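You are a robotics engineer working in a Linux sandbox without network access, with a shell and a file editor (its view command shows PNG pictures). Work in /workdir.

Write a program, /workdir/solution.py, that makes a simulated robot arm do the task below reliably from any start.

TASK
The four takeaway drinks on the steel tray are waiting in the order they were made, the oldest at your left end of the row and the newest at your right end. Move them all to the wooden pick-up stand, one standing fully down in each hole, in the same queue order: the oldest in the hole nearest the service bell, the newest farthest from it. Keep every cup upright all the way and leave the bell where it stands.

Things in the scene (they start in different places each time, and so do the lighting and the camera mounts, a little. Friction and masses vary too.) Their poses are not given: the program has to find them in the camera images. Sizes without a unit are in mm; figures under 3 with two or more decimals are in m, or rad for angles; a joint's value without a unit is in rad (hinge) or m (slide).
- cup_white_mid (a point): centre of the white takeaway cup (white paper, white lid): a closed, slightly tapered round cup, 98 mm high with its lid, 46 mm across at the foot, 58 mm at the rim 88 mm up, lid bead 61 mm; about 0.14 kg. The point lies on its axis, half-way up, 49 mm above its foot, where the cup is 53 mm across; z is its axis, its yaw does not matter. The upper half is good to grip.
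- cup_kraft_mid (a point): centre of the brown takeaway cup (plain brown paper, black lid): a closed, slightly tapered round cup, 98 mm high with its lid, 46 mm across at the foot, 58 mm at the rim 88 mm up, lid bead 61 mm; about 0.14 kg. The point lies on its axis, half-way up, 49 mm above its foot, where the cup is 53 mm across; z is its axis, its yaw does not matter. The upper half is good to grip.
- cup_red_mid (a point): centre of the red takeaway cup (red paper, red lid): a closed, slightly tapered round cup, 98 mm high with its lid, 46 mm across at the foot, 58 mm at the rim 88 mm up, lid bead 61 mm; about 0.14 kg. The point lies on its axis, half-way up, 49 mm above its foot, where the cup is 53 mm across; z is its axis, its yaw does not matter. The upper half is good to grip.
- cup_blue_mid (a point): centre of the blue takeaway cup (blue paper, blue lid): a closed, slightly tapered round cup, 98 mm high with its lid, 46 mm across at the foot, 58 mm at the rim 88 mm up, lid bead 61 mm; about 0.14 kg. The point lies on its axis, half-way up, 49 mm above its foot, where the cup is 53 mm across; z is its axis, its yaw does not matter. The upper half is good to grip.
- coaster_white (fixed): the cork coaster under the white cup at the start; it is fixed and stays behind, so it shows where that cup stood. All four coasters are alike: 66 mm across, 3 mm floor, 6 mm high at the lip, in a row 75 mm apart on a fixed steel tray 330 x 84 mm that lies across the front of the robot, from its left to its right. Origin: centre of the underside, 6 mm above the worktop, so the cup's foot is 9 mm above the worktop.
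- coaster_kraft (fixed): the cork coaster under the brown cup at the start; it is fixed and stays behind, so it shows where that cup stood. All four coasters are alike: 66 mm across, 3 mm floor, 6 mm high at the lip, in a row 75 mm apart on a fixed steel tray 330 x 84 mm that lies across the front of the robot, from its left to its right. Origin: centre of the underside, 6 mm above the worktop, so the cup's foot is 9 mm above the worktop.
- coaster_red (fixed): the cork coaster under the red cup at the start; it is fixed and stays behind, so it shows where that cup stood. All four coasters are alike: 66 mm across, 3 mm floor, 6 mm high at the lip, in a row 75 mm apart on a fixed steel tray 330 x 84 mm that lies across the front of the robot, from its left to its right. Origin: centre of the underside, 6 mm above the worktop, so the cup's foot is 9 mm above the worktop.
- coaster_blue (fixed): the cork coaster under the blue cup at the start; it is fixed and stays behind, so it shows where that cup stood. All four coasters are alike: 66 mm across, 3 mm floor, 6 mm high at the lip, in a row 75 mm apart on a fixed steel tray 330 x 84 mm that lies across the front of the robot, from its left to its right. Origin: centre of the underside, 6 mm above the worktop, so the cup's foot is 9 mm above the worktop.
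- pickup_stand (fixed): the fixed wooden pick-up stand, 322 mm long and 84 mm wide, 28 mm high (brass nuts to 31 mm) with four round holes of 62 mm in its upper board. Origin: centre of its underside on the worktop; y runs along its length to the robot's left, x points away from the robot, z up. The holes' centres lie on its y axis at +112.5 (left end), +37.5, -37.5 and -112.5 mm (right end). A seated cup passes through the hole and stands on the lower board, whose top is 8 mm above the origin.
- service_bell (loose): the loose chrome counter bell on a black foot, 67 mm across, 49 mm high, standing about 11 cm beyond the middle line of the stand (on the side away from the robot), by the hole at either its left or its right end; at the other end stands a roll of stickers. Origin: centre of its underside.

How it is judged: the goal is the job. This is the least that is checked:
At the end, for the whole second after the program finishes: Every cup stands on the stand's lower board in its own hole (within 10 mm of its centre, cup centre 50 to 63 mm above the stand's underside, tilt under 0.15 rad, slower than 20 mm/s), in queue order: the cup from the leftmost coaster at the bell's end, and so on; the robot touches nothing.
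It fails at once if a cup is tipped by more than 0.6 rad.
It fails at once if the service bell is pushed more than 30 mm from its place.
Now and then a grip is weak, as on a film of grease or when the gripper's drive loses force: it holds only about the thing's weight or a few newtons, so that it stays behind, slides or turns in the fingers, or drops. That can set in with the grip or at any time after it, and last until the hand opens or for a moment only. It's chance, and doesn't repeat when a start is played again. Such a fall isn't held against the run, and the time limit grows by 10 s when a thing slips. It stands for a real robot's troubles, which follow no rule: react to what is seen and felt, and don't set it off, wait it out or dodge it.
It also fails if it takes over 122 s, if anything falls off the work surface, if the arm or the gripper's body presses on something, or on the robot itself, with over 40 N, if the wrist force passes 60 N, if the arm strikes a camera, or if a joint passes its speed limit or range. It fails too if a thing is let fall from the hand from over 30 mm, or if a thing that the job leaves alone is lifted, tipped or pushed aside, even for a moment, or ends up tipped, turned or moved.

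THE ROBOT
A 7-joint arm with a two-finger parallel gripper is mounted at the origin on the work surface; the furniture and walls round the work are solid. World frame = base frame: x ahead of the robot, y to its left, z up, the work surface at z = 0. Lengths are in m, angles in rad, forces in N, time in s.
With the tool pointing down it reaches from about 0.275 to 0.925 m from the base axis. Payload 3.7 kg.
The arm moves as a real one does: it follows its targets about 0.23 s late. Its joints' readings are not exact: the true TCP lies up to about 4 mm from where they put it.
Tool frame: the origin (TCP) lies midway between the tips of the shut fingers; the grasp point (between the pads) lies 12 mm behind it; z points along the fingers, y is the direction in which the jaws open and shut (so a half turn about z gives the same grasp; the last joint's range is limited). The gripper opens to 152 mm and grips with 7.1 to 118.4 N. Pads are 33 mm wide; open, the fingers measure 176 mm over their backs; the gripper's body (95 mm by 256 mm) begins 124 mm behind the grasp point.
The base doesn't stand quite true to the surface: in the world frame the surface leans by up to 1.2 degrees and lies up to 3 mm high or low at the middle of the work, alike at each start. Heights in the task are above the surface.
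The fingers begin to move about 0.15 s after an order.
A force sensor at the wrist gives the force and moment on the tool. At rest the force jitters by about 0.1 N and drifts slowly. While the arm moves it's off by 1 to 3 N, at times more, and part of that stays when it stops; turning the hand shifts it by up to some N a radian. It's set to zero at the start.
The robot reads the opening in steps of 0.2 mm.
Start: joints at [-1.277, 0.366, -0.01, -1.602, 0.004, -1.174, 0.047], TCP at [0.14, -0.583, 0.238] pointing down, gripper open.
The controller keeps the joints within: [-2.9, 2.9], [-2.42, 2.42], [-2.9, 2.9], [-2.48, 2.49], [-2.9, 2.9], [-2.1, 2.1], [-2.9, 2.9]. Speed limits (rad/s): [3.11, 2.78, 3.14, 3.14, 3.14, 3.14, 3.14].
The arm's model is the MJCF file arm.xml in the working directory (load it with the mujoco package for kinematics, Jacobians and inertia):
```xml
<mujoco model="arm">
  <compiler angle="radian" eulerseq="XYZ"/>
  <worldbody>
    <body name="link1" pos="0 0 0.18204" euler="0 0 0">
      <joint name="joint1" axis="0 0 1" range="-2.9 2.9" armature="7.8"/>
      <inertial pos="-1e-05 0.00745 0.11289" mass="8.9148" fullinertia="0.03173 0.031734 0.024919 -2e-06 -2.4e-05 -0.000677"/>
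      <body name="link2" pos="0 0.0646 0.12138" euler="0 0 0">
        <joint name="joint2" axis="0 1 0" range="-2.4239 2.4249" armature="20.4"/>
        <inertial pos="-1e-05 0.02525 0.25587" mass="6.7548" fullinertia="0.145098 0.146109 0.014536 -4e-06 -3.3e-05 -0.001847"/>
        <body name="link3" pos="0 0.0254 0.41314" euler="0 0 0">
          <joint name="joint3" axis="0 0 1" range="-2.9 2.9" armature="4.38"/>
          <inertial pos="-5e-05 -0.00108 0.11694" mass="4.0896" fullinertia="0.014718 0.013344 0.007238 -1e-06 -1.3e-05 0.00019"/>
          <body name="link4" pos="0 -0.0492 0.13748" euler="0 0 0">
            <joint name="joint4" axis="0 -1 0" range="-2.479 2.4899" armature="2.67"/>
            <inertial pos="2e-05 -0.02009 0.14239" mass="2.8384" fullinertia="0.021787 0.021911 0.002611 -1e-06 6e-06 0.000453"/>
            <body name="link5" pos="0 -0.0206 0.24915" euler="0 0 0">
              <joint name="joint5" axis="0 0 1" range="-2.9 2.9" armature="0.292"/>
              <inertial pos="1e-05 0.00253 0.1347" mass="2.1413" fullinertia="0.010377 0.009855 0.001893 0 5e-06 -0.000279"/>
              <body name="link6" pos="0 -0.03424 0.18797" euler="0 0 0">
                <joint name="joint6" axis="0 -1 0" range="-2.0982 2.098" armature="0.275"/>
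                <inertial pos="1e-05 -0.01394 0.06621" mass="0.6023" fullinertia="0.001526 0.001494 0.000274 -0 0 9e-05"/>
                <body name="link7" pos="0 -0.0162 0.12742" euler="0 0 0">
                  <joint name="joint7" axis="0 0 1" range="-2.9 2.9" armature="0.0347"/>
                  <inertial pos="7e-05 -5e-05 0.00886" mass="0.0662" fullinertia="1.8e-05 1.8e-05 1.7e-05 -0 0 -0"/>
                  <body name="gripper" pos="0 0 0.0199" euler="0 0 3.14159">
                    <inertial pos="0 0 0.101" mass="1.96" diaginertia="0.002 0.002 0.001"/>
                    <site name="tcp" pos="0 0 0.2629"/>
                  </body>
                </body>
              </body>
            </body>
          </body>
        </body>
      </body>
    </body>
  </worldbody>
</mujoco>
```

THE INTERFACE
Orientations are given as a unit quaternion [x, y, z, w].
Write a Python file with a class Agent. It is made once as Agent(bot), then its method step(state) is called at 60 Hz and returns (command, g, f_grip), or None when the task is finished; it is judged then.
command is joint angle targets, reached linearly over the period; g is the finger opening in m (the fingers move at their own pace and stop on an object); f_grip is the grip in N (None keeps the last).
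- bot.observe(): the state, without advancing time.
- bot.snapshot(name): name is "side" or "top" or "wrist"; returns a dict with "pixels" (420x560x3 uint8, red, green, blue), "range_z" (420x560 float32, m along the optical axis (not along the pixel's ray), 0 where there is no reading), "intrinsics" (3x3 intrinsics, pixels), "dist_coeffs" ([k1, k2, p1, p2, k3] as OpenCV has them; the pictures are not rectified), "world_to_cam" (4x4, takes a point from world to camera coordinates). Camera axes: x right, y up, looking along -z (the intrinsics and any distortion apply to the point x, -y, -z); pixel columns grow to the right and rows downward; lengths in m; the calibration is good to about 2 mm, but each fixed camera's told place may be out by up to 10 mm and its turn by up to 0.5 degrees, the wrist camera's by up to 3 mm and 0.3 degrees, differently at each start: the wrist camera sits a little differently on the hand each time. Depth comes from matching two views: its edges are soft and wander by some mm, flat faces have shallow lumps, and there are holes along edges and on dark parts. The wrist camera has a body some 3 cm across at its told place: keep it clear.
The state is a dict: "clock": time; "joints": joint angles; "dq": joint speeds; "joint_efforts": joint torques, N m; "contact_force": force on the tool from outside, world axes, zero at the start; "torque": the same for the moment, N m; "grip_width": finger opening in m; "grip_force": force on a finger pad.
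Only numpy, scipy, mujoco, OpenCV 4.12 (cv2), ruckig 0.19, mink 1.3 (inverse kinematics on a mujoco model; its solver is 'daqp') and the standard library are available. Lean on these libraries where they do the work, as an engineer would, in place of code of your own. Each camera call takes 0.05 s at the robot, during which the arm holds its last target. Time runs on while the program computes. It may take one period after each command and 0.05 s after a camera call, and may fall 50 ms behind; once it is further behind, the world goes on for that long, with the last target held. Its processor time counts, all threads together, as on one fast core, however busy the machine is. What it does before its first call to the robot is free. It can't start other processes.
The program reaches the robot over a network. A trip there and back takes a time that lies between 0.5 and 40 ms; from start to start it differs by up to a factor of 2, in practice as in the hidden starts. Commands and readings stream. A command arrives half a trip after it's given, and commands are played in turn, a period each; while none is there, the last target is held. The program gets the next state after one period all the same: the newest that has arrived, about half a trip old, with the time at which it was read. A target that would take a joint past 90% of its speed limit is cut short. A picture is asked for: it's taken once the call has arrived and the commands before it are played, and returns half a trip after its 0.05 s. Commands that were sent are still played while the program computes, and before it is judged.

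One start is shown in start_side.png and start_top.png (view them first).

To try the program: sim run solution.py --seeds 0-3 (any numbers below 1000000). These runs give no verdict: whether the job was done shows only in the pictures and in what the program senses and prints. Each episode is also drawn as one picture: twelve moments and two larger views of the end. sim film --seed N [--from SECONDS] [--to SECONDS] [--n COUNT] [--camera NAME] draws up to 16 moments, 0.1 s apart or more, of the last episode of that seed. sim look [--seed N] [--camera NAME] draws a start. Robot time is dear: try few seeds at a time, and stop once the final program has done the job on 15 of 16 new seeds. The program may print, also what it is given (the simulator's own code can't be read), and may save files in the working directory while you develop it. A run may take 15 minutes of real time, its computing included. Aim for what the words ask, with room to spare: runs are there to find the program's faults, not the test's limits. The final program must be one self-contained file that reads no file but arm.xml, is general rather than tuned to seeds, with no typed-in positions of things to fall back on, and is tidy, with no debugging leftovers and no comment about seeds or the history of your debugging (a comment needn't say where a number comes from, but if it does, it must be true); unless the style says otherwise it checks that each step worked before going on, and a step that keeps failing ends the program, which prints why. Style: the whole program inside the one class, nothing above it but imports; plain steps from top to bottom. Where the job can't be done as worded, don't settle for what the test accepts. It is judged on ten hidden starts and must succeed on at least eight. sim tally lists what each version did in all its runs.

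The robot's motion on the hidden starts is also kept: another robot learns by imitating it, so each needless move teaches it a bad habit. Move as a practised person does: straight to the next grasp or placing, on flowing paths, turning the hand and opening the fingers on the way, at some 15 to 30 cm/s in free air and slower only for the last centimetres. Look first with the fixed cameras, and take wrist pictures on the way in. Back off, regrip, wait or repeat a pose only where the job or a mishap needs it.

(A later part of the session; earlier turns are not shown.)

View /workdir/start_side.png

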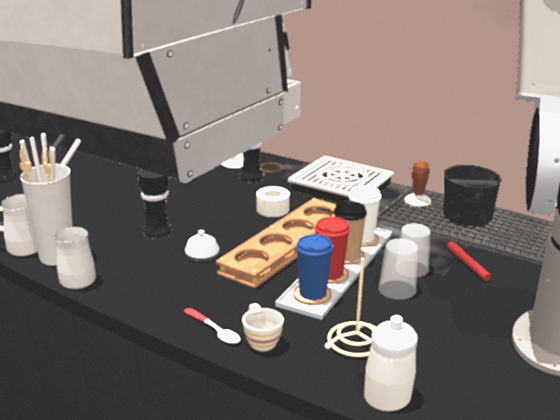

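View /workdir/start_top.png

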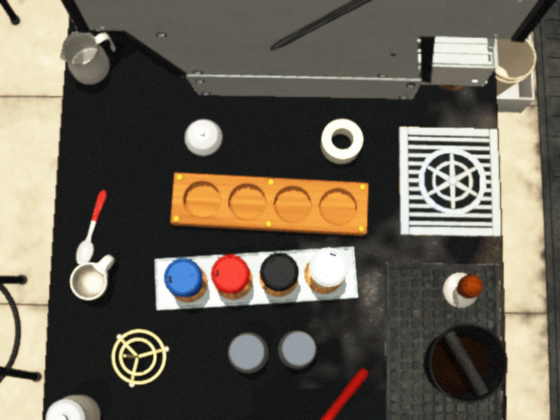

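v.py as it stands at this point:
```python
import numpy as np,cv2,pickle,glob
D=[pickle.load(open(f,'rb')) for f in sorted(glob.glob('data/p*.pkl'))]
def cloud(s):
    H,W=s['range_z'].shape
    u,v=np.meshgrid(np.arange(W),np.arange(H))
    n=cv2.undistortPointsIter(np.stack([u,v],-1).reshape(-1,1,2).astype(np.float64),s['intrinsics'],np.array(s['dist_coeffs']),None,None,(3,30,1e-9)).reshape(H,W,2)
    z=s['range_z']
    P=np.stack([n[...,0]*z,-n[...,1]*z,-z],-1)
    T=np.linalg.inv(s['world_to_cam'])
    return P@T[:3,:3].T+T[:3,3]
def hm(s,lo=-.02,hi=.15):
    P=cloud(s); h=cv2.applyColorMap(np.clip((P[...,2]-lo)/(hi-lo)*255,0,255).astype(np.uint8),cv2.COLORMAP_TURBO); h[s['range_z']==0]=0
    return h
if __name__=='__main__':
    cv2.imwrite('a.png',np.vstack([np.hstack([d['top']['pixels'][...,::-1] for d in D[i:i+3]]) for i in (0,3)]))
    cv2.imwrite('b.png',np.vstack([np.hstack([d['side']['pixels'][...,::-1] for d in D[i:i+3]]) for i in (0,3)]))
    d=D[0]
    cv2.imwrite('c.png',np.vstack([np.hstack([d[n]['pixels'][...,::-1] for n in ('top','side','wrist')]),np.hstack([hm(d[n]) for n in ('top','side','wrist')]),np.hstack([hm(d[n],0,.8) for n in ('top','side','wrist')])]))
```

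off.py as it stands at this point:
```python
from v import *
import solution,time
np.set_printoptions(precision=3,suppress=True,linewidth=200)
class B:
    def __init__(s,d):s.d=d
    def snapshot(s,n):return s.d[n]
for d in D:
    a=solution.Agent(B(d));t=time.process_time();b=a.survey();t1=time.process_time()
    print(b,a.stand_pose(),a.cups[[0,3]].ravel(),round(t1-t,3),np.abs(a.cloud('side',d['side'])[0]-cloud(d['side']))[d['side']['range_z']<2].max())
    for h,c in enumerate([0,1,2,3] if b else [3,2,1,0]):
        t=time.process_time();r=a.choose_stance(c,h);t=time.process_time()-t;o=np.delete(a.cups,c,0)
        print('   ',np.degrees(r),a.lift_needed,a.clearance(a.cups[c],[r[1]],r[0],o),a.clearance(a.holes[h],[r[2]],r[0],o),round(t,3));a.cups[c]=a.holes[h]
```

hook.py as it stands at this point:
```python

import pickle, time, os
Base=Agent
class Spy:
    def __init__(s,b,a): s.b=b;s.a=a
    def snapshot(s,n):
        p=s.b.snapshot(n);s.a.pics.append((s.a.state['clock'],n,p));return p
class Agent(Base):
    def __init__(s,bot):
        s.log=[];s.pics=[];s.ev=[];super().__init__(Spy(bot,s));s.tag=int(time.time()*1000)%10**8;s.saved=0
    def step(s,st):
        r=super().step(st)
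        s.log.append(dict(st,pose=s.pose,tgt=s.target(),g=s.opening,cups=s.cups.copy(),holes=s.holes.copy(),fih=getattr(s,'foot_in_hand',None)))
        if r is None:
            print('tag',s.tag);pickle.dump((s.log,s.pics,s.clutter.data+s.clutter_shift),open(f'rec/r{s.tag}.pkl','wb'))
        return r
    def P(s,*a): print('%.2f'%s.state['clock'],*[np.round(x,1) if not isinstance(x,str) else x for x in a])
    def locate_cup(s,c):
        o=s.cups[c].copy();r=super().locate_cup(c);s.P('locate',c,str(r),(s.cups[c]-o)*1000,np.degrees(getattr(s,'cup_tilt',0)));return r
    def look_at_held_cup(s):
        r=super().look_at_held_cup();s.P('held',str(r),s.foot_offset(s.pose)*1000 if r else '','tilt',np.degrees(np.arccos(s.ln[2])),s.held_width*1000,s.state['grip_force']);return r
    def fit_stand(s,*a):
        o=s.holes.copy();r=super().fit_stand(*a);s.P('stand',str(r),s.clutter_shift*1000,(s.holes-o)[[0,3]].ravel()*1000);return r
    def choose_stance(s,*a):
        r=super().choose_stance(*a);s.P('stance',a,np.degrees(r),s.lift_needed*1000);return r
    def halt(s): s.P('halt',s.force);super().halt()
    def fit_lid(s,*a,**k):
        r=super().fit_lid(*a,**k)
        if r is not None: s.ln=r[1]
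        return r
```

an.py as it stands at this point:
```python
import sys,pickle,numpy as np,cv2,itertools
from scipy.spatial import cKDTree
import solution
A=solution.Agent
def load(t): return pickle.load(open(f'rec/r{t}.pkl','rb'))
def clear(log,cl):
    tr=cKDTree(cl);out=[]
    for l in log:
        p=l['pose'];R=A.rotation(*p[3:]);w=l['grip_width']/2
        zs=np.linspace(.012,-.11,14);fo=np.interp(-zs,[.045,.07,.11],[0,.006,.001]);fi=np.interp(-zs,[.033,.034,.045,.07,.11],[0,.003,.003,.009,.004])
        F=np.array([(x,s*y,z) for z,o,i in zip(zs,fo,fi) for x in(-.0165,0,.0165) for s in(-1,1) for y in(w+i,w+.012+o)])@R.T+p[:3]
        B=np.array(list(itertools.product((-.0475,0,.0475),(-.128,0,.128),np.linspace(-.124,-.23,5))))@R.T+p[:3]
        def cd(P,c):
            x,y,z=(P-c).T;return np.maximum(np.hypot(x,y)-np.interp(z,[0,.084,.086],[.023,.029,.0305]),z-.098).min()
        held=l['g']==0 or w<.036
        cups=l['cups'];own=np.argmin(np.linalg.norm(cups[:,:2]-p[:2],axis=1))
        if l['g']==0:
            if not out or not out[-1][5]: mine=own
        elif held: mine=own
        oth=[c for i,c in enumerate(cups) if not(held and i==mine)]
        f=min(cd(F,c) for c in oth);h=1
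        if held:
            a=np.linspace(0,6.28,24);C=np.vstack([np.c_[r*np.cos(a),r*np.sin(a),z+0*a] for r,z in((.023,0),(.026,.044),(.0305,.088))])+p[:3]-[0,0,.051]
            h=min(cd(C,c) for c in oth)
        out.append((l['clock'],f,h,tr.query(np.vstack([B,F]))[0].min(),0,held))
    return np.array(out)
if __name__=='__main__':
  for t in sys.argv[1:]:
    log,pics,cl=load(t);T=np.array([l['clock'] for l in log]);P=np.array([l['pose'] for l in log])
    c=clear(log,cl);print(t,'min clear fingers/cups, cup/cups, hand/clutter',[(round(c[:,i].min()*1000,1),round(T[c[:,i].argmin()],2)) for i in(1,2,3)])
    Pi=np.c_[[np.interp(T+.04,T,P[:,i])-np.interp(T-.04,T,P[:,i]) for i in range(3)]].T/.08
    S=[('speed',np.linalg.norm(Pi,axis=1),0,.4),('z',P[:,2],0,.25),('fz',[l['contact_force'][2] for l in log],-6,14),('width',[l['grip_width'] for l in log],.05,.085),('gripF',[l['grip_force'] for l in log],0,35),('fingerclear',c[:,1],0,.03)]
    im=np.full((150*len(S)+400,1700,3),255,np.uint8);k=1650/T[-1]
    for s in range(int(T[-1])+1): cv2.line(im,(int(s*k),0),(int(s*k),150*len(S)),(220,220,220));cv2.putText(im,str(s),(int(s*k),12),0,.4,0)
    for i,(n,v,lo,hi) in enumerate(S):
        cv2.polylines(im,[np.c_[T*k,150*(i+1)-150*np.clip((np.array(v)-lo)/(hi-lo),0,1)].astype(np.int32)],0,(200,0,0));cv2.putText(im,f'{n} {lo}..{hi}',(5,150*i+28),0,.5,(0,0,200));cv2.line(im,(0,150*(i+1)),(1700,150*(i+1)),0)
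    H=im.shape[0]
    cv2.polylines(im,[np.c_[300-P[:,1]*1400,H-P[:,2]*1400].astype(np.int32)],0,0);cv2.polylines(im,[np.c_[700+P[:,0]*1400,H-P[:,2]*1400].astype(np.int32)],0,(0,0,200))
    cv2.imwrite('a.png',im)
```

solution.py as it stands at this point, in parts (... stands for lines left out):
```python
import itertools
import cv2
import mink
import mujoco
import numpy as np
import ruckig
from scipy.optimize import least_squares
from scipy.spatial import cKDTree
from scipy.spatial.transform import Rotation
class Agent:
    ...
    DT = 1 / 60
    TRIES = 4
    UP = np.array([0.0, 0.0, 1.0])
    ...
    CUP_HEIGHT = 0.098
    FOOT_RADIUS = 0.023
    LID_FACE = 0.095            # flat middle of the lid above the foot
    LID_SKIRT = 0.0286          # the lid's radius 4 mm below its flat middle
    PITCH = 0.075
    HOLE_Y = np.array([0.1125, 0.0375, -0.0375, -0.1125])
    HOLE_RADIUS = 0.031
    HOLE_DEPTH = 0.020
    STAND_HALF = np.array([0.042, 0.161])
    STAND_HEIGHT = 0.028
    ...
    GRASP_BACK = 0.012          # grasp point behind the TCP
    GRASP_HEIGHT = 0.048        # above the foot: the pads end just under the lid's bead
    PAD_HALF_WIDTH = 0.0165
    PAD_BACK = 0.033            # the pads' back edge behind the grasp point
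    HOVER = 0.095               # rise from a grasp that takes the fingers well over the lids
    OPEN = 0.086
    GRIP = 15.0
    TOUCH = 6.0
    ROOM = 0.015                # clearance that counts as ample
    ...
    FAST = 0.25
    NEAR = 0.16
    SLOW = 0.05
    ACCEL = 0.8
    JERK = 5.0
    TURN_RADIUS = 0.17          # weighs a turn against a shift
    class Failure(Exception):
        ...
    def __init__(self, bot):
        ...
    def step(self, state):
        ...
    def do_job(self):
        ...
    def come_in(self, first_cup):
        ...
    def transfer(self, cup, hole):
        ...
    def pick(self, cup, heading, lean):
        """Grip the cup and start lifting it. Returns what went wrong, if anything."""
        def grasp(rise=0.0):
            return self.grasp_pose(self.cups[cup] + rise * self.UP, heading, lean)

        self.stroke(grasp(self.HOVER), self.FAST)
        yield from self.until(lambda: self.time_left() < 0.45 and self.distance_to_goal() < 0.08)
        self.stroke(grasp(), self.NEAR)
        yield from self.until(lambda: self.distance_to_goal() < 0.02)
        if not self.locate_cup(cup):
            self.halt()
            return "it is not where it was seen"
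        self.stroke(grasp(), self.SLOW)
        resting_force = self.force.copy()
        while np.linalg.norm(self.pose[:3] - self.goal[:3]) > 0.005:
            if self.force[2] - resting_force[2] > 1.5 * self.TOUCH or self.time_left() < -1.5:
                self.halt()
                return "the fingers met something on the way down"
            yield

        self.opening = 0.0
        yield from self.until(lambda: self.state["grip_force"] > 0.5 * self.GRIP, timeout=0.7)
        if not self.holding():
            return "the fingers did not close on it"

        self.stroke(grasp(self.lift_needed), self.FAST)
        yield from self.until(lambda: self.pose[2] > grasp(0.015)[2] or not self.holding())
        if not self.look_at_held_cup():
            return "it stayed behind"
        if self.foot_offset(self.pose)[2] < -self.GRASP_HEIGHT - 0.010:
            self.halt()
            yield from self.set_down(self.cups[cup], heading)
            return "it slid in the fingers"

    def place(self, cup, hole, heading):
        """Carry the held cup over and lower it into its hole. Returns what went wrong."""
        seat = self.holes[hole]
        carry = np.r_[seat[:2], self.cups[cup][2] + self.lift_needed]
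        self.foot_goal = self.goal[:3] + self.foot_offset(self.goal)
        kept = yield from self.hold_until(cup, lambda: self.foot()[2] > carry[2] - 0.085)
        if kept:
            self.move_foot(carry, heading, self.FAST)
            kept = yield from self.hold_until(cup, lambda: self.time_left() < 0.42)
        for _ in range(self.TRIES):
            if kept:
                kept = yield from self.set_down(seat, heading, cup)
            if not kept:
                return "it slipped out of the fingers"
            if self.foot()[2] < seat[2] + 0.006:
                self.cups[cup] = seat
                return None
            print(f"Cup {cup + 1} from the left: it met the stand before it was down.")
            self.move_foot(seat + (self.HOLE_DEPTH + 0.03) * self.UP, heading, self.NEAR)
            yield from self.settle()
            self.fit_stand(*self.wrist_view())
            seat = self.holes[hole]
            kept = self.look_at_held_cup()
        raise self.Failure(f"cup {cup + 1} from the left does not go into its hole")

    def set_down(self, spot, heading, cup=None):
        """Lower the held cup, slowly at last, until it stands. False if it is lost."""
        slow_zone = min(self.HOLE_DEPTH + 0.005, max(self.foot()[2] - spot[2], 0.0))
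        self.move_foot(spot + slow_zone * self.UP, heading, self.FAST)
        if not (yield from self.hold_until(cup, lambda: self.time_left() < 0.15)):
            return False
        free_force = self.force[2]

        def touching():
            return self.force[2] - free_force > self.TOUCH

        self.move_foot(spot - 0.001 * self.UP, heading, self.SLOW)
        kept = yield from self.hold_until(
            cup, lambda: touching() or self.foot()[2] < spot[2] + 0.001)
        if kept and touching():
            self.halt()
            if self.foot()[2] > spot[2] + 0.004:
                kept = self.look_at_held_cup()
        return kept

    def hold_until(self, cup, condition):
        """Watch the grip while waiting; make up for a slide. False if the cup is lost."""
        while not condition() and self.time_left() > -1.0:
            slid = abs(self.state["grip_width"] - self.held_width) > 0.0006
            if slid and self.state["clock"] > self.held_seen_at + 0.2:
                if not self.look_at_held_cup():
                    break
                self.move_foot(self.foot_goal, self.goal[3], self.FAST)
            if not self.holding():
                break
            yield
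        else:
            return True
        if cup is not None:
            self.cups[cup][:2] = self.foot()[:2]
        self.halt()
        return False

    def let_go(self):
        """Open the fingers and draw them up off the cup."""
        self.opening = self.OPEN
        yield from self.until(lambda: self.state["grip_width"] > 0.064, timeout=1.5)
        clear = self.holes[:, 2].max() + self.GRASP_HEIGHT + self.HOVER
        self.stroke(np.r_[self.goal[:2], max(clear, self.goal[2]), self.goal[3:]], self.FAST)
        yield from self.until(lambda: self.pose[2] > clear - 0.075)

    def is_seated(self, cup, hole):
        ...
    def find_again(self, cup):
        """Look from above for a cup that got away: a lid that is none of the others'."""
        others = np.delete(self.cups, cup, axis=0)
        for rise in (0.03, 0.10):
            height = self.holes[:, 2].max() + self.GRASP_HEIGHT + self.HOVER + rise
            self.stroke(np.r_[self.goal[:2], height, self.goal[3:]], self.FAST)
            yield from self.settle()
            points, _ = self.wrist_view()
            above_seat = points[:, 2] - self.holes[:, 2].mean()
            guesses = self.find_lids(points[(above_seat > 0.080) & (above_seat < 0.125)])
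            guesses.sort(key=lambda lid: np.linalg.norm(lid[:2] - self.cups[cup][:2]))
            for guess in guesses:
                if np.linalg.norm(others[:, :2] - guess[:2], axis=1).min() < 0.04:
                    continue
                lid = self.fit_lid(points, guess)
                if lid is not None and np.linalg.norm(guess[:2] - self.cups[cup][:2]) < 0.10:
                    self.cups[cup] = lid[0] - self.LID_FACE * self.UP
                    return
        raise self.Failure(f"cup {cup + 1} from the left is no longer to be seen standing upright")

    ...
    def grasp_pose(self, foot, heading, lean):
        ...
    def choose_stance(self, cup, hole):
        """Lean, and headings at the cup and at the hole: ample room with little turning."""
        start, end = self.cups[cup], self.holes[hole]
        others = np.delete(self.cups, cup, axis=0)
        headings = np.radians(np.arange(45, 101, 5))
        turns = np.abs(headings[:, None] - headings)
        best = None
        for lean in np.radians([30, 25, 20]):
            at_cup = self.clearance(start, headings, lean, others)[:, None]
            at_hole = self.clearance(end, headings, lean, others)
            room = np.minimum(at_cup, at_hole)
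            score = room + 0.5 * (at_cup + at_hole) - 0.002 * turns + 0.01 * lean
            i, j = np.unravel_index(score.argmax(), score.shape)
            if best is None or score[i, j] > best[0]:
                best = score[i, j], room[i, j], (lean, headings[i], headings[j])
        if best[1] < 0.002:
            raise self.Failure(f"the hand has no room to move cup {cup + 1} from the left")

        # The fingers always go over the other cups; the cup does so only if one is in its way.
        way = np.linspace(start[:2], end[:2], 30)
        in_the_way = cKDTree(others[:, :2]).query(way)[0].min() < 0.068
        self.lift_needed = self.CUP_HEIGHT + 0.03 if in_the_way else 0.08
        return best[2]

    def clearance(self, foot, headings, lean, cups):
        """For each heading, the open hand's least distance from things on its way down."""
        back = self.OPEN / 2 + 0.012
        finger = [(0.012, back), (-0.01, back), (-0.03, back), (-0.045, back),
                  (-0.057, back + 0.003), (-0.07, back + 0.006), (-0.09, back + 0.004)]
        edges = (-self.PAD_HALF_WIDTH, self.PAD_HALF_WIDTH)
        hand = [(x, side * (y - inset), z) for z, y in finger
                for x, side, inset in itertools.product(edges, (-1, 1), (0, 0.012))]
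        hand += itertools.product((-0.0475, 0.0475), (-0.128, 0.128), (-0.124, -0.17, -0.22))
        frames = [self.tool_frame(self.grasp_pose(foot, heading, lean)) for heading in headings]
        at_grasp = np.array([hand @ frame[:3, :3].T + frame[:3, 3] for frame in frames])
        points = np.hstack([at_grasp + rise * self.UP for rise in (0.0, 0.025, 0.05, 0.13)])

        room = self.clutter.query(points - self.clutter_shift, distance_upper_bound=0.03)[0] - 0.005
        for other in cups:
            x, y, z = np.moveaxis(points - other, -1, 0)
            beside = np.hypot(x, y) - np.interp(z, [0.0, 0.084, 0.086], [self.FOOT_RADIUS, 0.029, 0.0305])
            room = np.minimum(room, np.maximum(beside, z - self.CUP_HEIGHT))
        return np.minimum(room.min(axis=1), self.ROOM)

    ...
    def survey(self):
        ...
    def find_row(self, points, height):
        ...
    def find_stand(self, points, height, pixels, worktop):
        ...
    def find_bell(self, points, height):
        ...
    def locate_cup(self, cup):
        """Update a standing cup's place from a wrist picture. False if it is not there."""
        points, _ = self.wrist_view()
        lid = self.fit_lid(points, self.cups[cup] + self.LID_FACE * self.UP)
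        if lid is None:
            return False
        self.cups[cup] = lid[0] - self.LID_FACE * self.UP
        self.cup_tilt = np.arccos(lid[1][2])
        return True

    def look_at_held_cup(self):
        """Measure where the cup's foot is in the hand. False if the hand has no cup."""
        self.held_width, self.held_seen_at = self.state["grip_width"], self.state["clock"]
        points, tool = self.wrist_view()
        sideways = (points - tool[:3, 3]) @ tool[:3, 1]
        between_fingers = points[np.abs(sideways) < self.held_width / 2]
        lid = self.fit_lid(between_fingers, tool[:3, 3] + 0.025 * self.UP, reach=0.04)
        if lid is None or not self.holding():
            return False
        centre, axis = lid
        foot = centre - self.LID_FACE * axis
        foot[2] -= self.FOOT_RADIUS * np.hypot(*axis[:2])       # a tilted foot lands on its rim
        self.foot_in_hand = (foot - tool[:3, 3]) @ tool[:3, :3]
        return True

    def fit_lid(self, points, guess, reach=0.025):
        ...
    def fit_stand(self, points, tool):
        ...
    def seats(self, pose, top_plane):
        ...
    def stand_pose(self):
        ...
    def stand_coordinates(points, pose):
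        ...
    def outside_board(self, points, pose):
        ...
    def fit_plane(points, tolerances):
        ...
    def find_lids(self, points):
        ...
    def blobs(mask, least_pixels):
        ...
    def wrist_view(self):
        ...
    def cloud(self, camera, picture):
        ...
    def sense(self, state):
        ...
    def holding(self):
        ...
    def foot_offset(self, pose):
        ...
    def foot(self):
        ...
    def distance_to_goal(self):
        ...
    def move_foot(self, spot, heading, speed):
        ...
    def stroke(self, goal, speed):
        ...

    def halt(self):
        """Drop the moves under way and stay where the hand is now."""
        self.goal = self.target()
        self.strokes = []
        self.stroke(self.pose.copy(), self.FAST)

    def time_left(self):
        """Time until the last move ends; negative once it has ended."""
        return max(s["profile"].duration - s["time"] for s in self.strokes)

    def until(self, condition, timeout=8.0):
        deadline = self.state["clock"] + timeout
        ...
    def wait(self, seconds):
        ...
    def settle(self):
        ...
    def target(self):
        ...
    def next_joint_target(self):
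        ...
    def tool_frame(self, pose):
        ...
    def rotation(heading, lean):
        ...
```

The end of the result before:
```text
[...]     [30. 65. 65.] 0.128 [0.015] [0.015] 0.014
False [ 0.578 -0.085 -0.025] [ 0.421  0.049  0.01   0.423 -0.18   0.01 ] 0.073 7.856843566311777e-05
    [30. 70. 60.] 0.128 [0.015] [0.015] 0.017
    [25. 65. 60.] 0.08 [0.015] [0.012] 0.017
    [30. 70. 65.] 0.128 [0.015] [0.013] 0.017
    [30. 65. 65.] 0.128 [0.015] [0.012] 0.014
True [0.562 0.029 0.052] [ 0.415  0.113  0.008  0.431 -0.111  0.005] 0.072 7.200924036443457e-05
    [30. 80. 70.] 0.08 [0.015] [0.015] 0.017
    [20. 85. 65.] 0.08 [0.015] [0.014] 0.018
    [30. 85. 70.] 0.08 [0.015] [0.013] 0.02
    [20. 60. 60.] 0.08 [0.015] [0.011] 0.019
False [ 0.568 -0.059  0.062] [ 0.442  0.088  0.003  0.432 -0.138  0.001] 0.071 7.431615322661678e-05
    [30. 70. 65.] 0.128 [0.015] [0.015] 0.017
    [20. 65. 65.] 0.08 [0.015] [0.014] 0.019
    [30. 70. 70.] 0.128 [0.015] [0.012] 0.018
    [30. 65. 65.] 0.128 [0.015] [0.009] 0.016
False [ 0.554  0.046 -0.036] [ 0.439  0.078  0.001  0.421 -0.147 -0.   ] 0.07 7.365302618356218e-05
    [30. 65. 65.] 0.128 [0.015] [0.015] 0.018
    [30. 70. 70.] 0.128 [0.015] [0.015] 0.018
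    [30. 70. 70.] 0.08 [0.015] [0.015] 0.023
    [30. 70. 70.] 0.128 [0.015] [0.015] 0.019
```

```bash
cd /workdir; sed -i 's/+ 0.01 \* lean/+ 0.04 * lean/' solution.py; cat > go.sh <<'E'
cat solution.py ${2:-hook.py} > dev.py; sim run dev.py --seeds $1 > out.txt; grep -v -E "stance|drawn|printed" out.txt; python an.py $(grep tag out.txt | awk '{print $2}') | sed 's/np.float64//g'
E
bash go.sh 2-4
```

```text
seed 2: ran (28.86 s)
  peaks (forces smoothed over 0.04 s; joint_speed as a share of its limit): {'wrist_N': 9.31, 'joint_speed': 0.55}
    2.24 stand True [-4.9 -6.9 -5.5] [ 1.3 -3.7 -1.8 -1.2 -3.5 -2.1]
    2.66 locate 3 True [0.1 1.1 0. ] 0.5
    4.29 held True [ -3.1  -5.7 -50.1] tilt 2.0 55.0 15.0
    7.96 locate 3 True [-0.3 -0.5 -0.5] 0.4
    9.31 locate 2 True [ 0.4  1.1 -0.6] 0.6
    10.94 held True [ -2.   -4.4 -47.6] tilt 2.8 54.4 15.0
    14.18 locate 2 True [-0.3  1.2 -0.7] 0.3
    15.25 locate 1 True [0.2 0.1 0.1] 0.1
    16.90 held True [ -3.1  -6.7 -50. ] tilt 2.0 55.2 15.0
    20.13 locate 1 True [ 0.2 -0.6 -0.9] 0.4
    21.45 locate 0 True [ 0.6  1.6 -0.9] 0.7
    23.20 held True [ -3.9  -6.5 -50. ] tilt 2.3 55.0 15.0
    26.87 locate 0 True [ 0.3 -0.3 -1. ] 0.1
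    Done: all four cups stand in their holes in queue order.
    tag 15619838
seed 3: ran (28.86 s)
  peaks (forces smoothed over 0.04 s; joint_speed as a share of its limit): {'wrist_N': 8.93, 'joint_speed': 0.54}
    2.19 stand True [0.4 4.7 2.2] [-1.1 -1.3  1.1 -1.1 -1.3 -1.1]
    2.67 locate 3 True [ 0.1  1.2 -0.1] 0.4
    4.28 held True [ -1.5  -4.6 -50.3] tilt 1.9 56.1 13.6
    7.88 locate 3 True [-0.1 -0.6 -0.3] 0.4
    9.19 locate 2 True [ 1.1  1.1 -0.5] 0.3
    10.82 held True [ -2.1  -4.8 -50.3] tilt 1.8 56.3 13.7
    13.77 locate 2 True [-0.3  0.1 -0.5] 0.2
    14.90 locate 1 True [ 3.7 -0.9  2.2] 0.2
    16.57 held True [ -2.5  -5.9 -50.1] tilt 1.6 56.1 13.8
    19.92 locate 1 True [ 0.1 -0.  -0.6] 0.3
    21.34 locate 0 True [2.1 1.  2.1] 0.7
    23.09 held True [ -3.7  -6.5 -50.1] tilt 1.7 55.6 14.1
    26.88 locate 0 True [ 0.1  0.1 -0.7] 0.1
    Done: all four cups stand in their holes in queue order.
    tag 15619861
seed 4: ran (28.44 s)
  peaks (forces smoothed over 0.04 s; joint_speed as a share of its limit): {'wrist_N': 9.95, 'joint_speed': 0.56}
    2.31 stand True [10.3 -6.7  9.3] [-0.6  1.  -0.9 -0.5  1.  -0.6]
    2.76 locate 3 True [0.3 1.3 0.3] 0.2
    4.36 held True [ -2.   -4.5 -49.7] tilt 5.4 54.4 15.1
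    8.28 locate 3 True [-1.3  0.   0.6] 0.4
    9.82 locate 2 True [-0.7  3.2  1.2] 0.2
    11.47 held True [ -3.3  -5.5 -50.3] tilt 2.1 55.3 15.1
    14.87 locate 2 True [0.1 0.6 0.1] 0.3
    15.95 locate 1 True [0.6 2.7 0.3] 0.5
    17.62 held True [ -2.8  -5.9 -50.2] tilt 1.7 55.0 15.2
    20.38 locate 1 True [ 0.1  0.6 -0.2] 0.4
    21.40 locate 0 True [1.4 2.8 1. ] 0.5
    23.12 held True [ -3.   -7.2 -50.1] tilt 1.5 54.7 15.0
    26.44 locate 0 True [-0.2 -0.4 -0.6] 0.5
    Done: all four cups stand in their holes in queue order.
    tag 15619995
3 run
15619838 min clear fingers/cups, cup/cups, hand/clutter [((6.6), (14.14)), ((1.4), (4.29)), ((18.0), (12.49))]
15619861 min clear fingers/cups, cup/cups, hand/clutter [((7.0), (7.88)), ((2.5), (4.28)), ((13.7), (12.38))]
15619995 min clear fingers/cups, cup/cups, hand/clutter [((7.1), (26.42)), ((-0.3), (4.32)), ((22.7), (6.56))]
```

```bash
cd /workdir; cat > wr.py <<'E'
from v import *
import mujoco
from scipy.spatial import cKDTree
np.set_printoptions(precision=3,suppress=True,linewidth=200)
m=mujoco.MjModel.from_xml_path('arm.xml');d=mujoco.MjData(m)
L={5:[],6:[],7:[]}
for f in sorted(glob.glob('rec/s*')):
  log,pics=pickle.load(open(f,'rb'))
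  for tag,n,p,_,st in pics[1:]:
    if n=='wrist':continue
    d.qpos[:]=st['joints'];mujoco.mj_kinematics(m,d);P=cloud(p)[p['range_z']>0]
    Q=P[(np.linalg.norm(P-d.xpos[6],axis=1)<.2)&(P[:,0]<.64)]
    if len(Q)<50:continue
    print(tag,n,'wrist',d.xpos[6],'flange',d.xpos[7],[(round(z,2),round(float(np.percentile(Q[abs(Q[:,2]-z)<.02,0],99.5)),3)) for z in np.arange(.32,.68,.04).tolist() if (abs(Q[:,2]-z)<.02).sum()>50])
    if n=='top':
        for b in L:
            q=(Q-d.xpos[b])@d.xmat[b].reshape(3,3);print(b,np.percentile(q,[1,99],axis=0).T.ravel())
for f in sorted(glob.glob('rec/r*')):
    log,pics,cl=pickle.load(open(f,'rb'));t=cKDTree(cl);o=[]
    for l in log[::4]:
        d.qpos[:]=l['joints'];mujoco.mj_kinematics(m,d);o.append(np.r_[t.query(d.xpos[[6,7]])[0],d.xpos[6],l['joints']])
    o=np.array(o);print(f,o[:,:2].min(0),o[o[:,0].argmin(),2:5],o[:,5:].min(0),o[:,5:].max(0))
E
python wr.py
```

```text
look side wrist [ 0.373 -0.465  0.571] flange [ 0.382 -0.412  0.455] [(0.4, 0.464), (0.44, 0.429)]
pre side wrist [ 0.44  -0.355  0.53 ] flange [ 0.428 -0.3    0.415] [(0.36, 0.516), (0.4, 0.545), (0.44, 0.462)]
pre top wrist [ 0.44  -0.355  0.53 ] flange [ 0.428 -0.3    0.415] [(0.36, 0.553), (0.4, 0.557), (0.44, 0.511), (0.48, 0.542), (0.52, 0.548), (0.56, 0.54), (0.6, 0.52), (0.64, 0.441)]
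5 [-0.034  0.194 -0.068  0.077  0.008  0.313]
6 [-0.087  0.168 -0.034  0.111 -0.08   0.194]
7 [-0.186  0.024 -0.125  0.062 -0.208  0.066]
pre4 side wrist [ 0.456 -0.13   0.511] flange [ 0.447 -0.078  0.395] [(0.36, 0.561), (0.4, 0.479), (0.44, 0.477)]
look side wrist [ 0.376 -0.412  0.571] flange [ 0.385 -0.359  0.455] [(0.4, 0.475), (0.44, 0.454)]
pre side wrist [ 0.443 -0.301  0.53 ] flange [ 0.431 -0.247  0.415] [(0.36, 0.535), (0.4, 0.553), (0.44, 0.464)]
pre top wrist [ 0.443 -0.301  0.53 ] flange [ 0.431 -0.247  0.415] [(0.36, 0.517), (0.4, 0.549), (0.44, 0.543), (0.48, 0.536), (0.52, 0.544), (0.56, 0.53), (0.6, 0.517), (0.64, 0.429)]
5 [-0.026  0.192 -0.058  0.072  0.003  0.303]
6 [-0.067  0.172 -0.023  0.107 -0.083  0.191]
7 [-0.183  0.015 -0.111  0.077 -0.21   0.064]
pre4 side wrist [ 0.423 -0.075  0.512] flange [ 0.415 -0.023  0.395] [(0.36, 0.533), (0.4, 0.537), (0.44, 0.446), (0.48, 0.432)]
rec/r15160805.pkl [0.152 0.162] [ 0.524 -0.059  0.451] [-1.277  0.119 -0.01  -2.154  0.004 -1.234 -2.475] [-0.104  0.593  0.    -1.603  0.848 -0.713  0.047]
rec/r15160927.pkl [0.194 0.178] [ 0.491 -0.143  0.459] [-1.277  0.127 -0.01  -2.253  0.004 -1.174 -2.36 ] [-0.115  0.598  0.    -1.603  0.96  -0.599  0.047]
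rec/r15293799.pkl [0.19  0.183] [ 0.509 -0.347  0.455] [-1.277  0.125 -0.01  -2.271  0.004 -1.174 -2.34 ] [-0.214  0.645  0.001 -1.603  1.003 -0.62   0.047]
rec/r15293876.pkl [0.154 0.15 ] [ 0.527 -0.106  0.455] [-1.277  0.125 -0.01  -2.286  0.004 -1.174 -2.395] [-0.013  0.548  0.    -1.603  1.044 -0.556  0.047]
rec/r15293968.pkl [0.182 0.164] [ 0.497 -0.117  0.449] [-1.277  0.123 -0.01  -2.305  0.004 -1.174 -2.375] [-0.225  0.613  0.001 -1.603  1.028 -0.609  0.047]
rec/r15293979.pkl [0.187 0.169] [ 0.496 -0.13   0.466] [-1.277  0.135 -0.01  -2.179  0.004 -1.174 -2.388] [-0.248  0.555  0.    -1.603  0.865 -0.686  0.047]
rec/r15347275.pkl [0.145 0.153] [ 0.554 -0.288  0.443] [-1.277  0.134 -0.01  -2.171  0.004 -1.232 -2.464] [-0.24   0.65   0.    -1.603  0.803 -0.764  0.047]
rec/r15357189.pkl [0.127 0.144] [ 0.547 -0.089  0.445] [-1.277  0.124 -0.01  -2.144  0.004 -1.221 -2.417] [-0.147  0.612  0.    -1.603  0.777 -0.787  0.047]
rec/r15619838.pkl [0.184 0.171] [ 0.516 -0.277  0.477] [-1.277  0.124 -0.01  -2.271  0.004 -1.174 -2.4  ] [-0.206  0.631  0.001 -1.603  0.975 -0.612  0.047]
rec/r15619861.pkl [0.186 0.168] [ 0.497 -0.128  0.468] [-1.277  0.135 -0.01  -2.297  0.004 -1.174 -2.416] [-0.244  0.651  0.    -1.603  0.975 -0.644  0.047]
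rec/r15619995.pkl [0.167 0.16 ] [ 0.513 -0.095  0.45 ] [-1.277  0.126 -0.01  -2.218  0.004 -1.174 -2.374] [-0.017  0.584  0.    -1.603  0.937 -0.606  0.047]
```

```bash
cd /workdir; python - <<'E'
s=open('solution.py').read()
def rep(a,b):
    global s
    assert s.count(a)==1,(a,s.count(a));s=s.replace(a,b)
a=s.index("        self.opening = 0.0\n");b=s.index("    def let_go")
s=s[:a]+'''        self.opening = 0.0
        yield from self.until(lambda: self.state["grip_force"] > 0.5 * self.GRIP, timeout=0.7)
        if not self.holding():
            return "the fingers did not close on it"
        self.foot_in_hand = (self.cups[cup] - self.goal[:3]) @ self.rotation(heading, lean)

        self.move_foot(self.cups[cup] + self.lift_needed * self.UP, heading, self.FAST)
        yield from self.until(lambda: self.pose[2] > grasp(0.015)[2] or not self.holding())
        if not self.holding():
            self.halt()
            return "it stayed behind"
        self.look_at_held_cup()
        if self.foot_offset(self.pose)[2] < -self.GRASP_HEIGHT - 0.012 or self.held_tilt > 0.15:
            self.halt()
            yield from self.set_down(cup, self.cups[cup], heading)
            return "it slid or turned in the fingers"
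        return None

    def place(self, cup, hole, heading):
        """Carry the held cup over and lower it into its hole. Returns what went wrong."""
        carry = np.r_[self.holes[hole][:2], self.foot_goal[2]]
        yield from self.hold_until(cup, lambda: self.foot()[2] > carry[2] - 0.085)
        if self.holding():
            self.move_foot(carry, heading, self.FAST)
            yield from self.hold_until(cup, lambda: self.time_left() < 0.42)
        for _ in range(self.TRIES):
            seat = self.holes[hole]
            yield from self.set_down(cup, seat, heading)
            if not self.holding():
                return "it slipped out of the fingers"
            if self.foot()[2] < seat[2] + 0.008:
                self.cups[cup] = seat
                return None
            print(f"Cup {cup + 1} from the left: it met the stand before it was down.")
            self.move_foot(seat + (self.HOLE_DEPTH + 0.04) * self.UP, heading, self.NEAR)
            yield from self.hold_until(cup, lambda: self.time_left() < -0.3)
            self.fit_stand(*self.wrist_view())
        raise self.Failure(f"cup {cup + 1} from the left does not go into its hole")

    def set_down(self, cup, spot, heading):
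        """Lower the held cup, slowly at last, until it stands, meets something or is lost."""
        if self.holding():
            slow_zone = np.clip(self.foot()[2] - spot[2], 0.0, self.HOLE_DEPTH + 0.005)
            self.move_foot(spot + slow_zone * self.UP, heading, self.FAST)
            yield from self.hold_until(cup, lambda: self.time_left() < 0.15)
        if self.holding():
            limit = self.force[2] + self.TOUCH
            self.move_foot(spot - 0.001 * self.UP, heading, self.SLOW)
            yield from self.hold_until(
                cup, lambda: self.force[2] > limit or self.foot()[2] < spot[2] + 0.001)
            if self.force[2] > limit:
                self.stop_pressing()
                if self.foot()[2] > spot[2] + 0.004:
                    yield from self.wait(0.2)
                    self.look_at_held_cup()

    def hold_until(self, cup, condition):
        """Watch the grip while waiting: make up for a slide, and stop if the cup is lost."""
        while self.holding() and not condition() and self.time_left() > -1.0:
            slid = abs(self.state["grip_width"] - self.held_width) > 0.0006
            if slid and self.state["clock"] > self.held_seen_at + 0.25:
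                self.look_at_held_cup()
                self.move_foot(self.foot_goal, self.goal[3], self.NEAR)
            yield
        if not self.holding():
            self.cups[cup][:2] = self.foot()[:2]
            self.halt()

'''+s[b:]
rep("""                self.halt()
                return "the fingers met""","""                self.stop_pressing()
                return "the fingers met""")
rep('''"""Measure where the cup's foot is in the hand. False if the hand has no cup."""''','''"""Measure where the cup's foot is in the hand; keep the last estimate if it is not seen."""''')
rep("""        if lid is None or not self.holding():
            return False
        centre, axis = lid
""","""        if lid is None:
            return
        centre, axis = lid
        self.held_tilt = np.arccos(axis[2])
""")
rep("""@ tool[:3, :3]
        return True
""","""@ tool[:3, :3]
""")
rep("""self.rotation(heading, lean)

        self.move_foot""","""self.rotation(heading, lean)
        self.held_tilt = 0.0

        self.move_foot""")
rep('''    def time_left(self):''','''    def stop_pressing(self):
        """On contact, put the target back where the lagging hand is, without delay."""
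        self.goal, self.strokes = self.pose.copy(), []
        self.stroke(self.goal, self.SLOW)

    def time_left(self):''')
rep("""        for rise in (0.03, 0.10):
            height = self.holes[:, 2].max() + self.GRASP_HEIGHT + self.HOVER + rise
            self.stroke(np.r_[self.goal[:2], height, self.goal[3:]], self.FAST)
            yield from self.settle()
""","""        for rise, step_back in ((0.03, 0.0), (0.08, 0.08)):
            heading = self.goal[3]
            xy = self.goal[:2] - step_back * np.array([np.cos(heading), np.sin(heading)])
            height = self.holes[:, 2].max() + self.GRASP_HEIGHT + self.HOVER + rise
            self.stroke(np.r_[xy, height, self.goal[3:]], self.FAST)
            yield from self.settle()
""")
rep("(above_seat > 0.080) & (above_seat < 0.125)","(above_seat > 0.082) & (above_seat < 0.125)")
rep("""        frames = [self""","""        hand += [(0.125 * np.cos(a), 0.125 * np.sin(a), z)      # wrist housing, however it is turned
                 for a in np.radians(np.arange(0, 360, 30)) for z in (-0.36, -0.41)]
        frames = [self""")
rep("np.arange(45, 101, 5)","np.arange(50, 101, 5)")
open('solution.py','w').write(s)
h=open('hook.py').read()
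h=h.replace("s.P('held',str(r),s.foot_offset(s.pose)*1000 if r else '',","s.P('held',s.foot_offset(s.pose)*1000,")
h+="    def stop_pressing(s): s.P('touch',s.force,(s.foot()-s.foot_goal)*1000);super().stop_pressing()\n"
open('hook.py','w').write(h)
t=open('an.py').read()
t=t.replace("+p[:3]-[0,0,.051]","+p[:3]+(R@l['fih'] if l['fih'] is not None else [0,0,-.05])")
open('an.py','w').write(t)
E
cat > ik.py <<'E'
from an import *
a=A(None);a.commanded_arm.update(np.array([-.3,.3,0,-2,.5,-1,-2.2]))
for x,y,h in itertools.product((.40,.6),(-.22,.1,.18),(50,60,100)):
    a.goal=np.r_[x,y,.057,np.radians([h,30])]
    for _ in range(30):q=a.next_joint_target()
    print(x,y,h,q.round(2))
E
python ik.py; python off.py | grep -A4 True; bash go.sh 8-13
```

```text
0.4 -0.22 50 [-0.9   0.49 -0.   -2.1   0.73 -0.82 -2.35]
0.4 -0.22 60 [-0.88  0.52 -0.   -2.03  0.64 -0.9  -2.41]
0.4 -0.22 100 [-0.72  0.64 -0.   -1.79  0.35 -1.16 -2.68]
0.4 0.1 50 [-0.23  0.31  0.   -2.47  1.36 -0.47 -2.37]
0.4 0.1 60 [-0.24  0.34 -0.   -2.41  1.17 -0.55 -2.35]
0.4 0.1 100 [-0.17  0.47 -0.   -2.14  0.67 -0.85 -2.45]
0.4 0.18 50 [ 0.02  0.31 -0.   -2.48  1.58 -0.38 -2.36]
0.4 0.18 60 [-0.    0.33 -0.   -2.42  1.34 -0.46 -2.3 ]
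0.4 0.18 100 [ 0.    0.46  0.   -2.15  0.77 -0.79 -2.37]
0.6 -0.22 50 [-0.64  0.64  0.   -1.76  0.72 -0.86 -2.03]
0.6 -0.22 60 [-0.63  0.68 -0.   -1.67  0.65 -0.96 -2.11]
0.6 -0.22 100 [-0.55  0.84  0.   -1.34  0.4  -1.34 -2.46]
0.6 0.1 50 [-0.1   0.5  -0.   -2.04  1.02 -0.51 -1.86]
0.6 0.1 60 [-0.12  0.53  0.   -1.98  0.91 -0.62 -1.93]
0.6 0.1 100 [-0.12  0.69 -0.   -1.66  0.59 -1.04 -2.23]
0.6 0.18 50 [ 0.07  0.5  -0.   -2.05  1.06 -0.43 -1.75]
0.6 0.18 60 [ 0.03  0.53  0.   -1.99  0.96 -0.54 -1.83]
0.6 0.18 100 [ 0.01  0.68 -0.   -1.68  0.63 -0.99 -2.15]
True [0.562 0.029 0.052] [ 0.415  0.113  0.008  0.431 -0.111  0.005] 0.094 7.200924036443457e-05
    [30. 80. 70.] 0.08 [0.015] [0.015] 0.033
    [25. 85. 70.] 0.08 [0.015] [0.012] 0.034
    [30. 85. 70.] 0.08 [0.015] [0.013] 0.038
    [30. 65. 65.] 0.08 [0.015] [0.009] 0.037
seed 8: ran (29.04 s, 0.07 s of it while the program computed)
  peaks (forces smoothed over 0.04 s; joint_speed as a share of its limit): {'wrist_N': 10.26, 'joint_speed': 0.53}
    2.38 stand True [ 0.4  0.6 -3.9] [ 5.7 -3.  -0.2 -0.5 -2.8 -0.6]
    2.84 locate 3 True [-0.1  1.5  0. ] 0.4
    4.44 held [ -1.7  -5.8 -49.8] tilt 1.1 55.8 14.8
    7.99 locate 3 True [-0.6 -0.5  0.2] 0.5
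    9.28 locate 2 True [3.2 1.6 0.1] 0.4
    10.92 held [ -2.8  -6.  -50. ] tilt 1.3 55.8 15.0
    13.82 locate 2 True [-0.2  0.3 -0.2] 0.4
    14.95 locate 1 True [0.2 2.1 1.1] 0.1
    16.60 held [ -1.8  -6.7 -49.8] tilt 0.8 55.8 14.9
    19.96 locate 1 True [-0.5 -0.5 -0.5] 0.2
    21.41 locate 0 True [1.9 2.1 1.1] 0.6
    23.16 held [ -3.4  -6.4 -49.8] tilt 1.1 55.2 15.1
    26.98 locate 0 True [ 0.2 -0.3 -0.7] 0.3
    Done: all four cups stand in their holes in queue order.
    tag 15778397
seed 9: ran (26.69 s)
  peaks (forces smoothed over 0.04 s; joint_speed as a share of its limit): {'wrist_N': 6.26, 'joint_speed': 0.52}
    2.33 stand True [-8.2 -7.4  5.1] [ 2.   0.1 -0.6  2.6  0.2 -2. ]
    3.66 locate 0 True [2.1 0.1 0.2] 0.7
    5.29 held [ -0.7  -7.7 -49.7] tilt 2.1 55.3 14.8
    8.12 locate 0 True [ 0.7  0.8 -1.1] 0.5
    9.21 locate 1 True [1.7 1.  1. ] 0.4
    10.84 held [ -1.8  -6.4 -49.9] tilt 2.5 55.3 14.8
    13.67 locate 1 True [ 0.4  0.2 -1.2] 0.6
    14.75 locate 2 True [ 2.4  0.  -1.5] 0.2
    16.40 held [ -0.7  -5.7 -49.7] tilt 2.3 55.8 15.0
    19.22 locate 2 True [ 0.6 -0.6 -1.2] 0.5
    20.24 locate 3 True [-0.3  0.9 -0.3] 0.4
    21.91 held [ -2.5  -5.9 -49.8] tilt 2.3 55.3 14.6
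    24.71 locate 3 True [ 0.3 -0.9 -1.2] 0.4
    Done: all four cups stand in their holes in queue order.
    tag 15777506
seed 10: ran (27.26 s, 0.07 s of it while the program computed)
  peaks (forces smoothed over 0.04 s; joint_speed as a share of its limit): {'wrist_N': 9.74, 'joint_speed': 0.54}
    2.24 stand True [ 0.7 -5.6 -0.6] [ 0.2 -2.1 -2.6  0.  -2.1 -1.8]
    3.61 locate 0 True [-0.2 -0.7 -1. ] 0.2
    5.29 held [ -2.4  -7.1 -48.9] tilt 0.5 54.7 14.9
    5.56 held [ -2.2  -2.5 -49.2] tilt 8.9 53.6 15.0
    8.21 locate 0 True [-3.1  1.7  1.2] 1.4
    9.39 locate 1 True [ 0.2 -0.9  0.5] 0.5
    11.02 held [ -2.5  -6.5 -49.2] tilt 0.6 54.9 15.0
    13.87 locate 1 True [-0.3  1.3  0.4] 0.2
    15.03 locate 2 True [0.5 0.1 0.7] 0.7
    16.68 held [ -2.1  -5.8 -49.2] tilt 0.8 54.9 14.9
    19.53 locate 2 True [-0.9 -0.4  0.2] 0.4
    20.68 locate 3 True [-0.2  0.1  0.2] 0.6
    22.36 held [ -2.8  -5.  -49.2] tilt 0.9 55.0 14.9
    25.21 locate 3 True [-0.3 -0.2  0. ] 0.1
    Done: all four cups stand in their holes in queue order.
    tag 15777641
seed 11: ran (28.54 s)
  peaks (forces smoothed over 0.04 s; joint_speed as a share of its limit): {'wrist_N': 9.83, 'joint_speed': 0.55}
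    2.23 stand True [13.7 -6.2 -0.3] [ 2.4 -0.6  0.4 -0.4 -0.9 -0. ]
    2.71 locate 3 True [0.3 1.6 0.1] 0.8
    4.31 held [ -2.7  -5.8 -49.7] tilt 2.4 55.3 15.1
    7.79 locate 3 True [-0.7  0.4 -0.1] 0.5
    8.97 locate 2 True [3.2 5.3 2.1] 0.2
    10.63 held [ -2.4  -6.5 -49.6] tilt 2.3 55.2 14.9
    13.50 locate 2 True [-0.3  0.4 -0.5] 0.2
    14.57 locate 1 True [2.1 2.  1.1] 0.5
    16.22 held [ -2.9  -7.1 -49.7] tilt 2.3 54.9 14.9
    19.57 locate 1 True [-0.8 -0.4 -0.8] 0.5
    21.02 locate 0 True [2.3 4.  0.9] 0.5
    22.73 held [ -3.   -7.9 -49.7] tilt 2.1 55.2 15.0
    26.56 locate 0 True [-0.8 -0.1 -1.2] 0.4
    Done: all four cups stand in their holes in queue order.
    tag 15777431
seed 12: ran (28.72 s)
  peaks (forces smoothed over 0.04 s; joint_speed as a share of its limit): {'wrist_N': 9.25, 'joint_speed': 0.55}
    2.39 stand True [  0.5 -10.6   5. ] [ 1.1 -0.6 -1.1 -1.3 -0.6 -1. ]
    2.81 locate 3 True [0.  1.  0.1] 0.5
    4.41 held [ -1.1  -3.6 -50.3] tilt 2.5 56.3 13.4
    8.14 locate 3 True [-0.8 -1.5  0.4] 0.4
    9.54 locate 2 True [0.8 1.6 2.6] 0.2
    11.20 held [ -2.9  -5.2 -50.2] tilt 1.6 56.6 13.6
    14.48 locate 2 True [0.  1.1 0.2] 0.4
    15.55 locate 1 True [0.1 2.  0.7] 0.1
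    17.25 held [ -2.2  -5.9 -50.2] tilt 1.5 56.6 13.7
    20.14 locate 1 True [-0.2 -1.4  0.1] 0.4
    21.39 locate 0 True [1.7 2.3 1.5] 0.5
    23.12 held [ -2.5  -6.5 -50. ] tilt 1.3 56.0 13.9
    26.73 locate 0 True [-0.3 -0.9 -0.1] 0.5
    Done: all four cups stand in their holes in queue order.
    tag 15836594
seed 13: ran (27.43 s)
  peaks (forces smoothed over 0.04 s; joint_speed as a share of its limit): {'wrist_N': 7.43, 'joint_speed': 0.53}
    2.38 stand True [-4.4 -9.8 -2.5] [ 1.6 -1.3 -0.6  1.1 -1.3 -1.1]
    3.70 locate 0 True [ 0.5  3.5 -0.5] 0.9
    5.36 held [ -0.6  -7.2 -50. ] tilt 1.9 55.8 13.8
    8.19 locate 0 True [-0.8  2.4 -1.3] 0.7
    9.36 locate 1 True [-0.4  3.9 -1.3] 0.3
    11.03 held [ -1.8  -6.9 -49.9] tilt 2.0 56.0 13.7
    13.88 locate 1 True [-0.2  0.5 -1.5] 0.5
    15.09 locate 2 True [2.4 2.9 0.6] 0.2
    16.73 held [ -1.2  -6.3 -49.9] tilt 2.2 56.1 14.2
    19.63 locate 2 True [ 0.2  0.4 -1.6] 0.4
    20.85 locate 3 True [-0.1  1.  -0.2] 0.4
    22.52 held [ -3.4  -5.9 -50. ] tilt 2.2 55.8 14.3
    25.45 locate 3 True [-0.3 -0.6 -1.7] 0.4
    Done: all four cups stand in their holes in queue order.
    tag 15837157
6 run
15778397 min clear fingers/cups, cup/cups, hand/clutter [((7.0), (19.94)), ((6.4), (3.61)), ((10.8), (12.47))]
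15777506 min clear fingers/cups, cup/cups, hand/clutter [((6.2), (8.12)), ((13.2), (23.89)), ((18.7), (12.3))]
15777641 min clear fingers/cups, cup/cups, hand/clutter [((6.4), (10.97)), ((11.2), (10.52)), ((17.2), (12.5))]
15777431 min clear fingers/cups, cup/cups, hand/clutter [((7.1), (26.52)), ((3.3), (3.51)), ((12.3), (24.86))]
15836594 min clear fingers/cups, cup/cups, hand/clutter [((6.9), (20.14)), ((4.9), (3.59)), ((12.8), (25.04))]
15837157 min clear fingers/cups, cup/cups, hand/clutter [((5.7), (23.95)), ((13.5), (19.07)), ((11.4), (18.22))]
```

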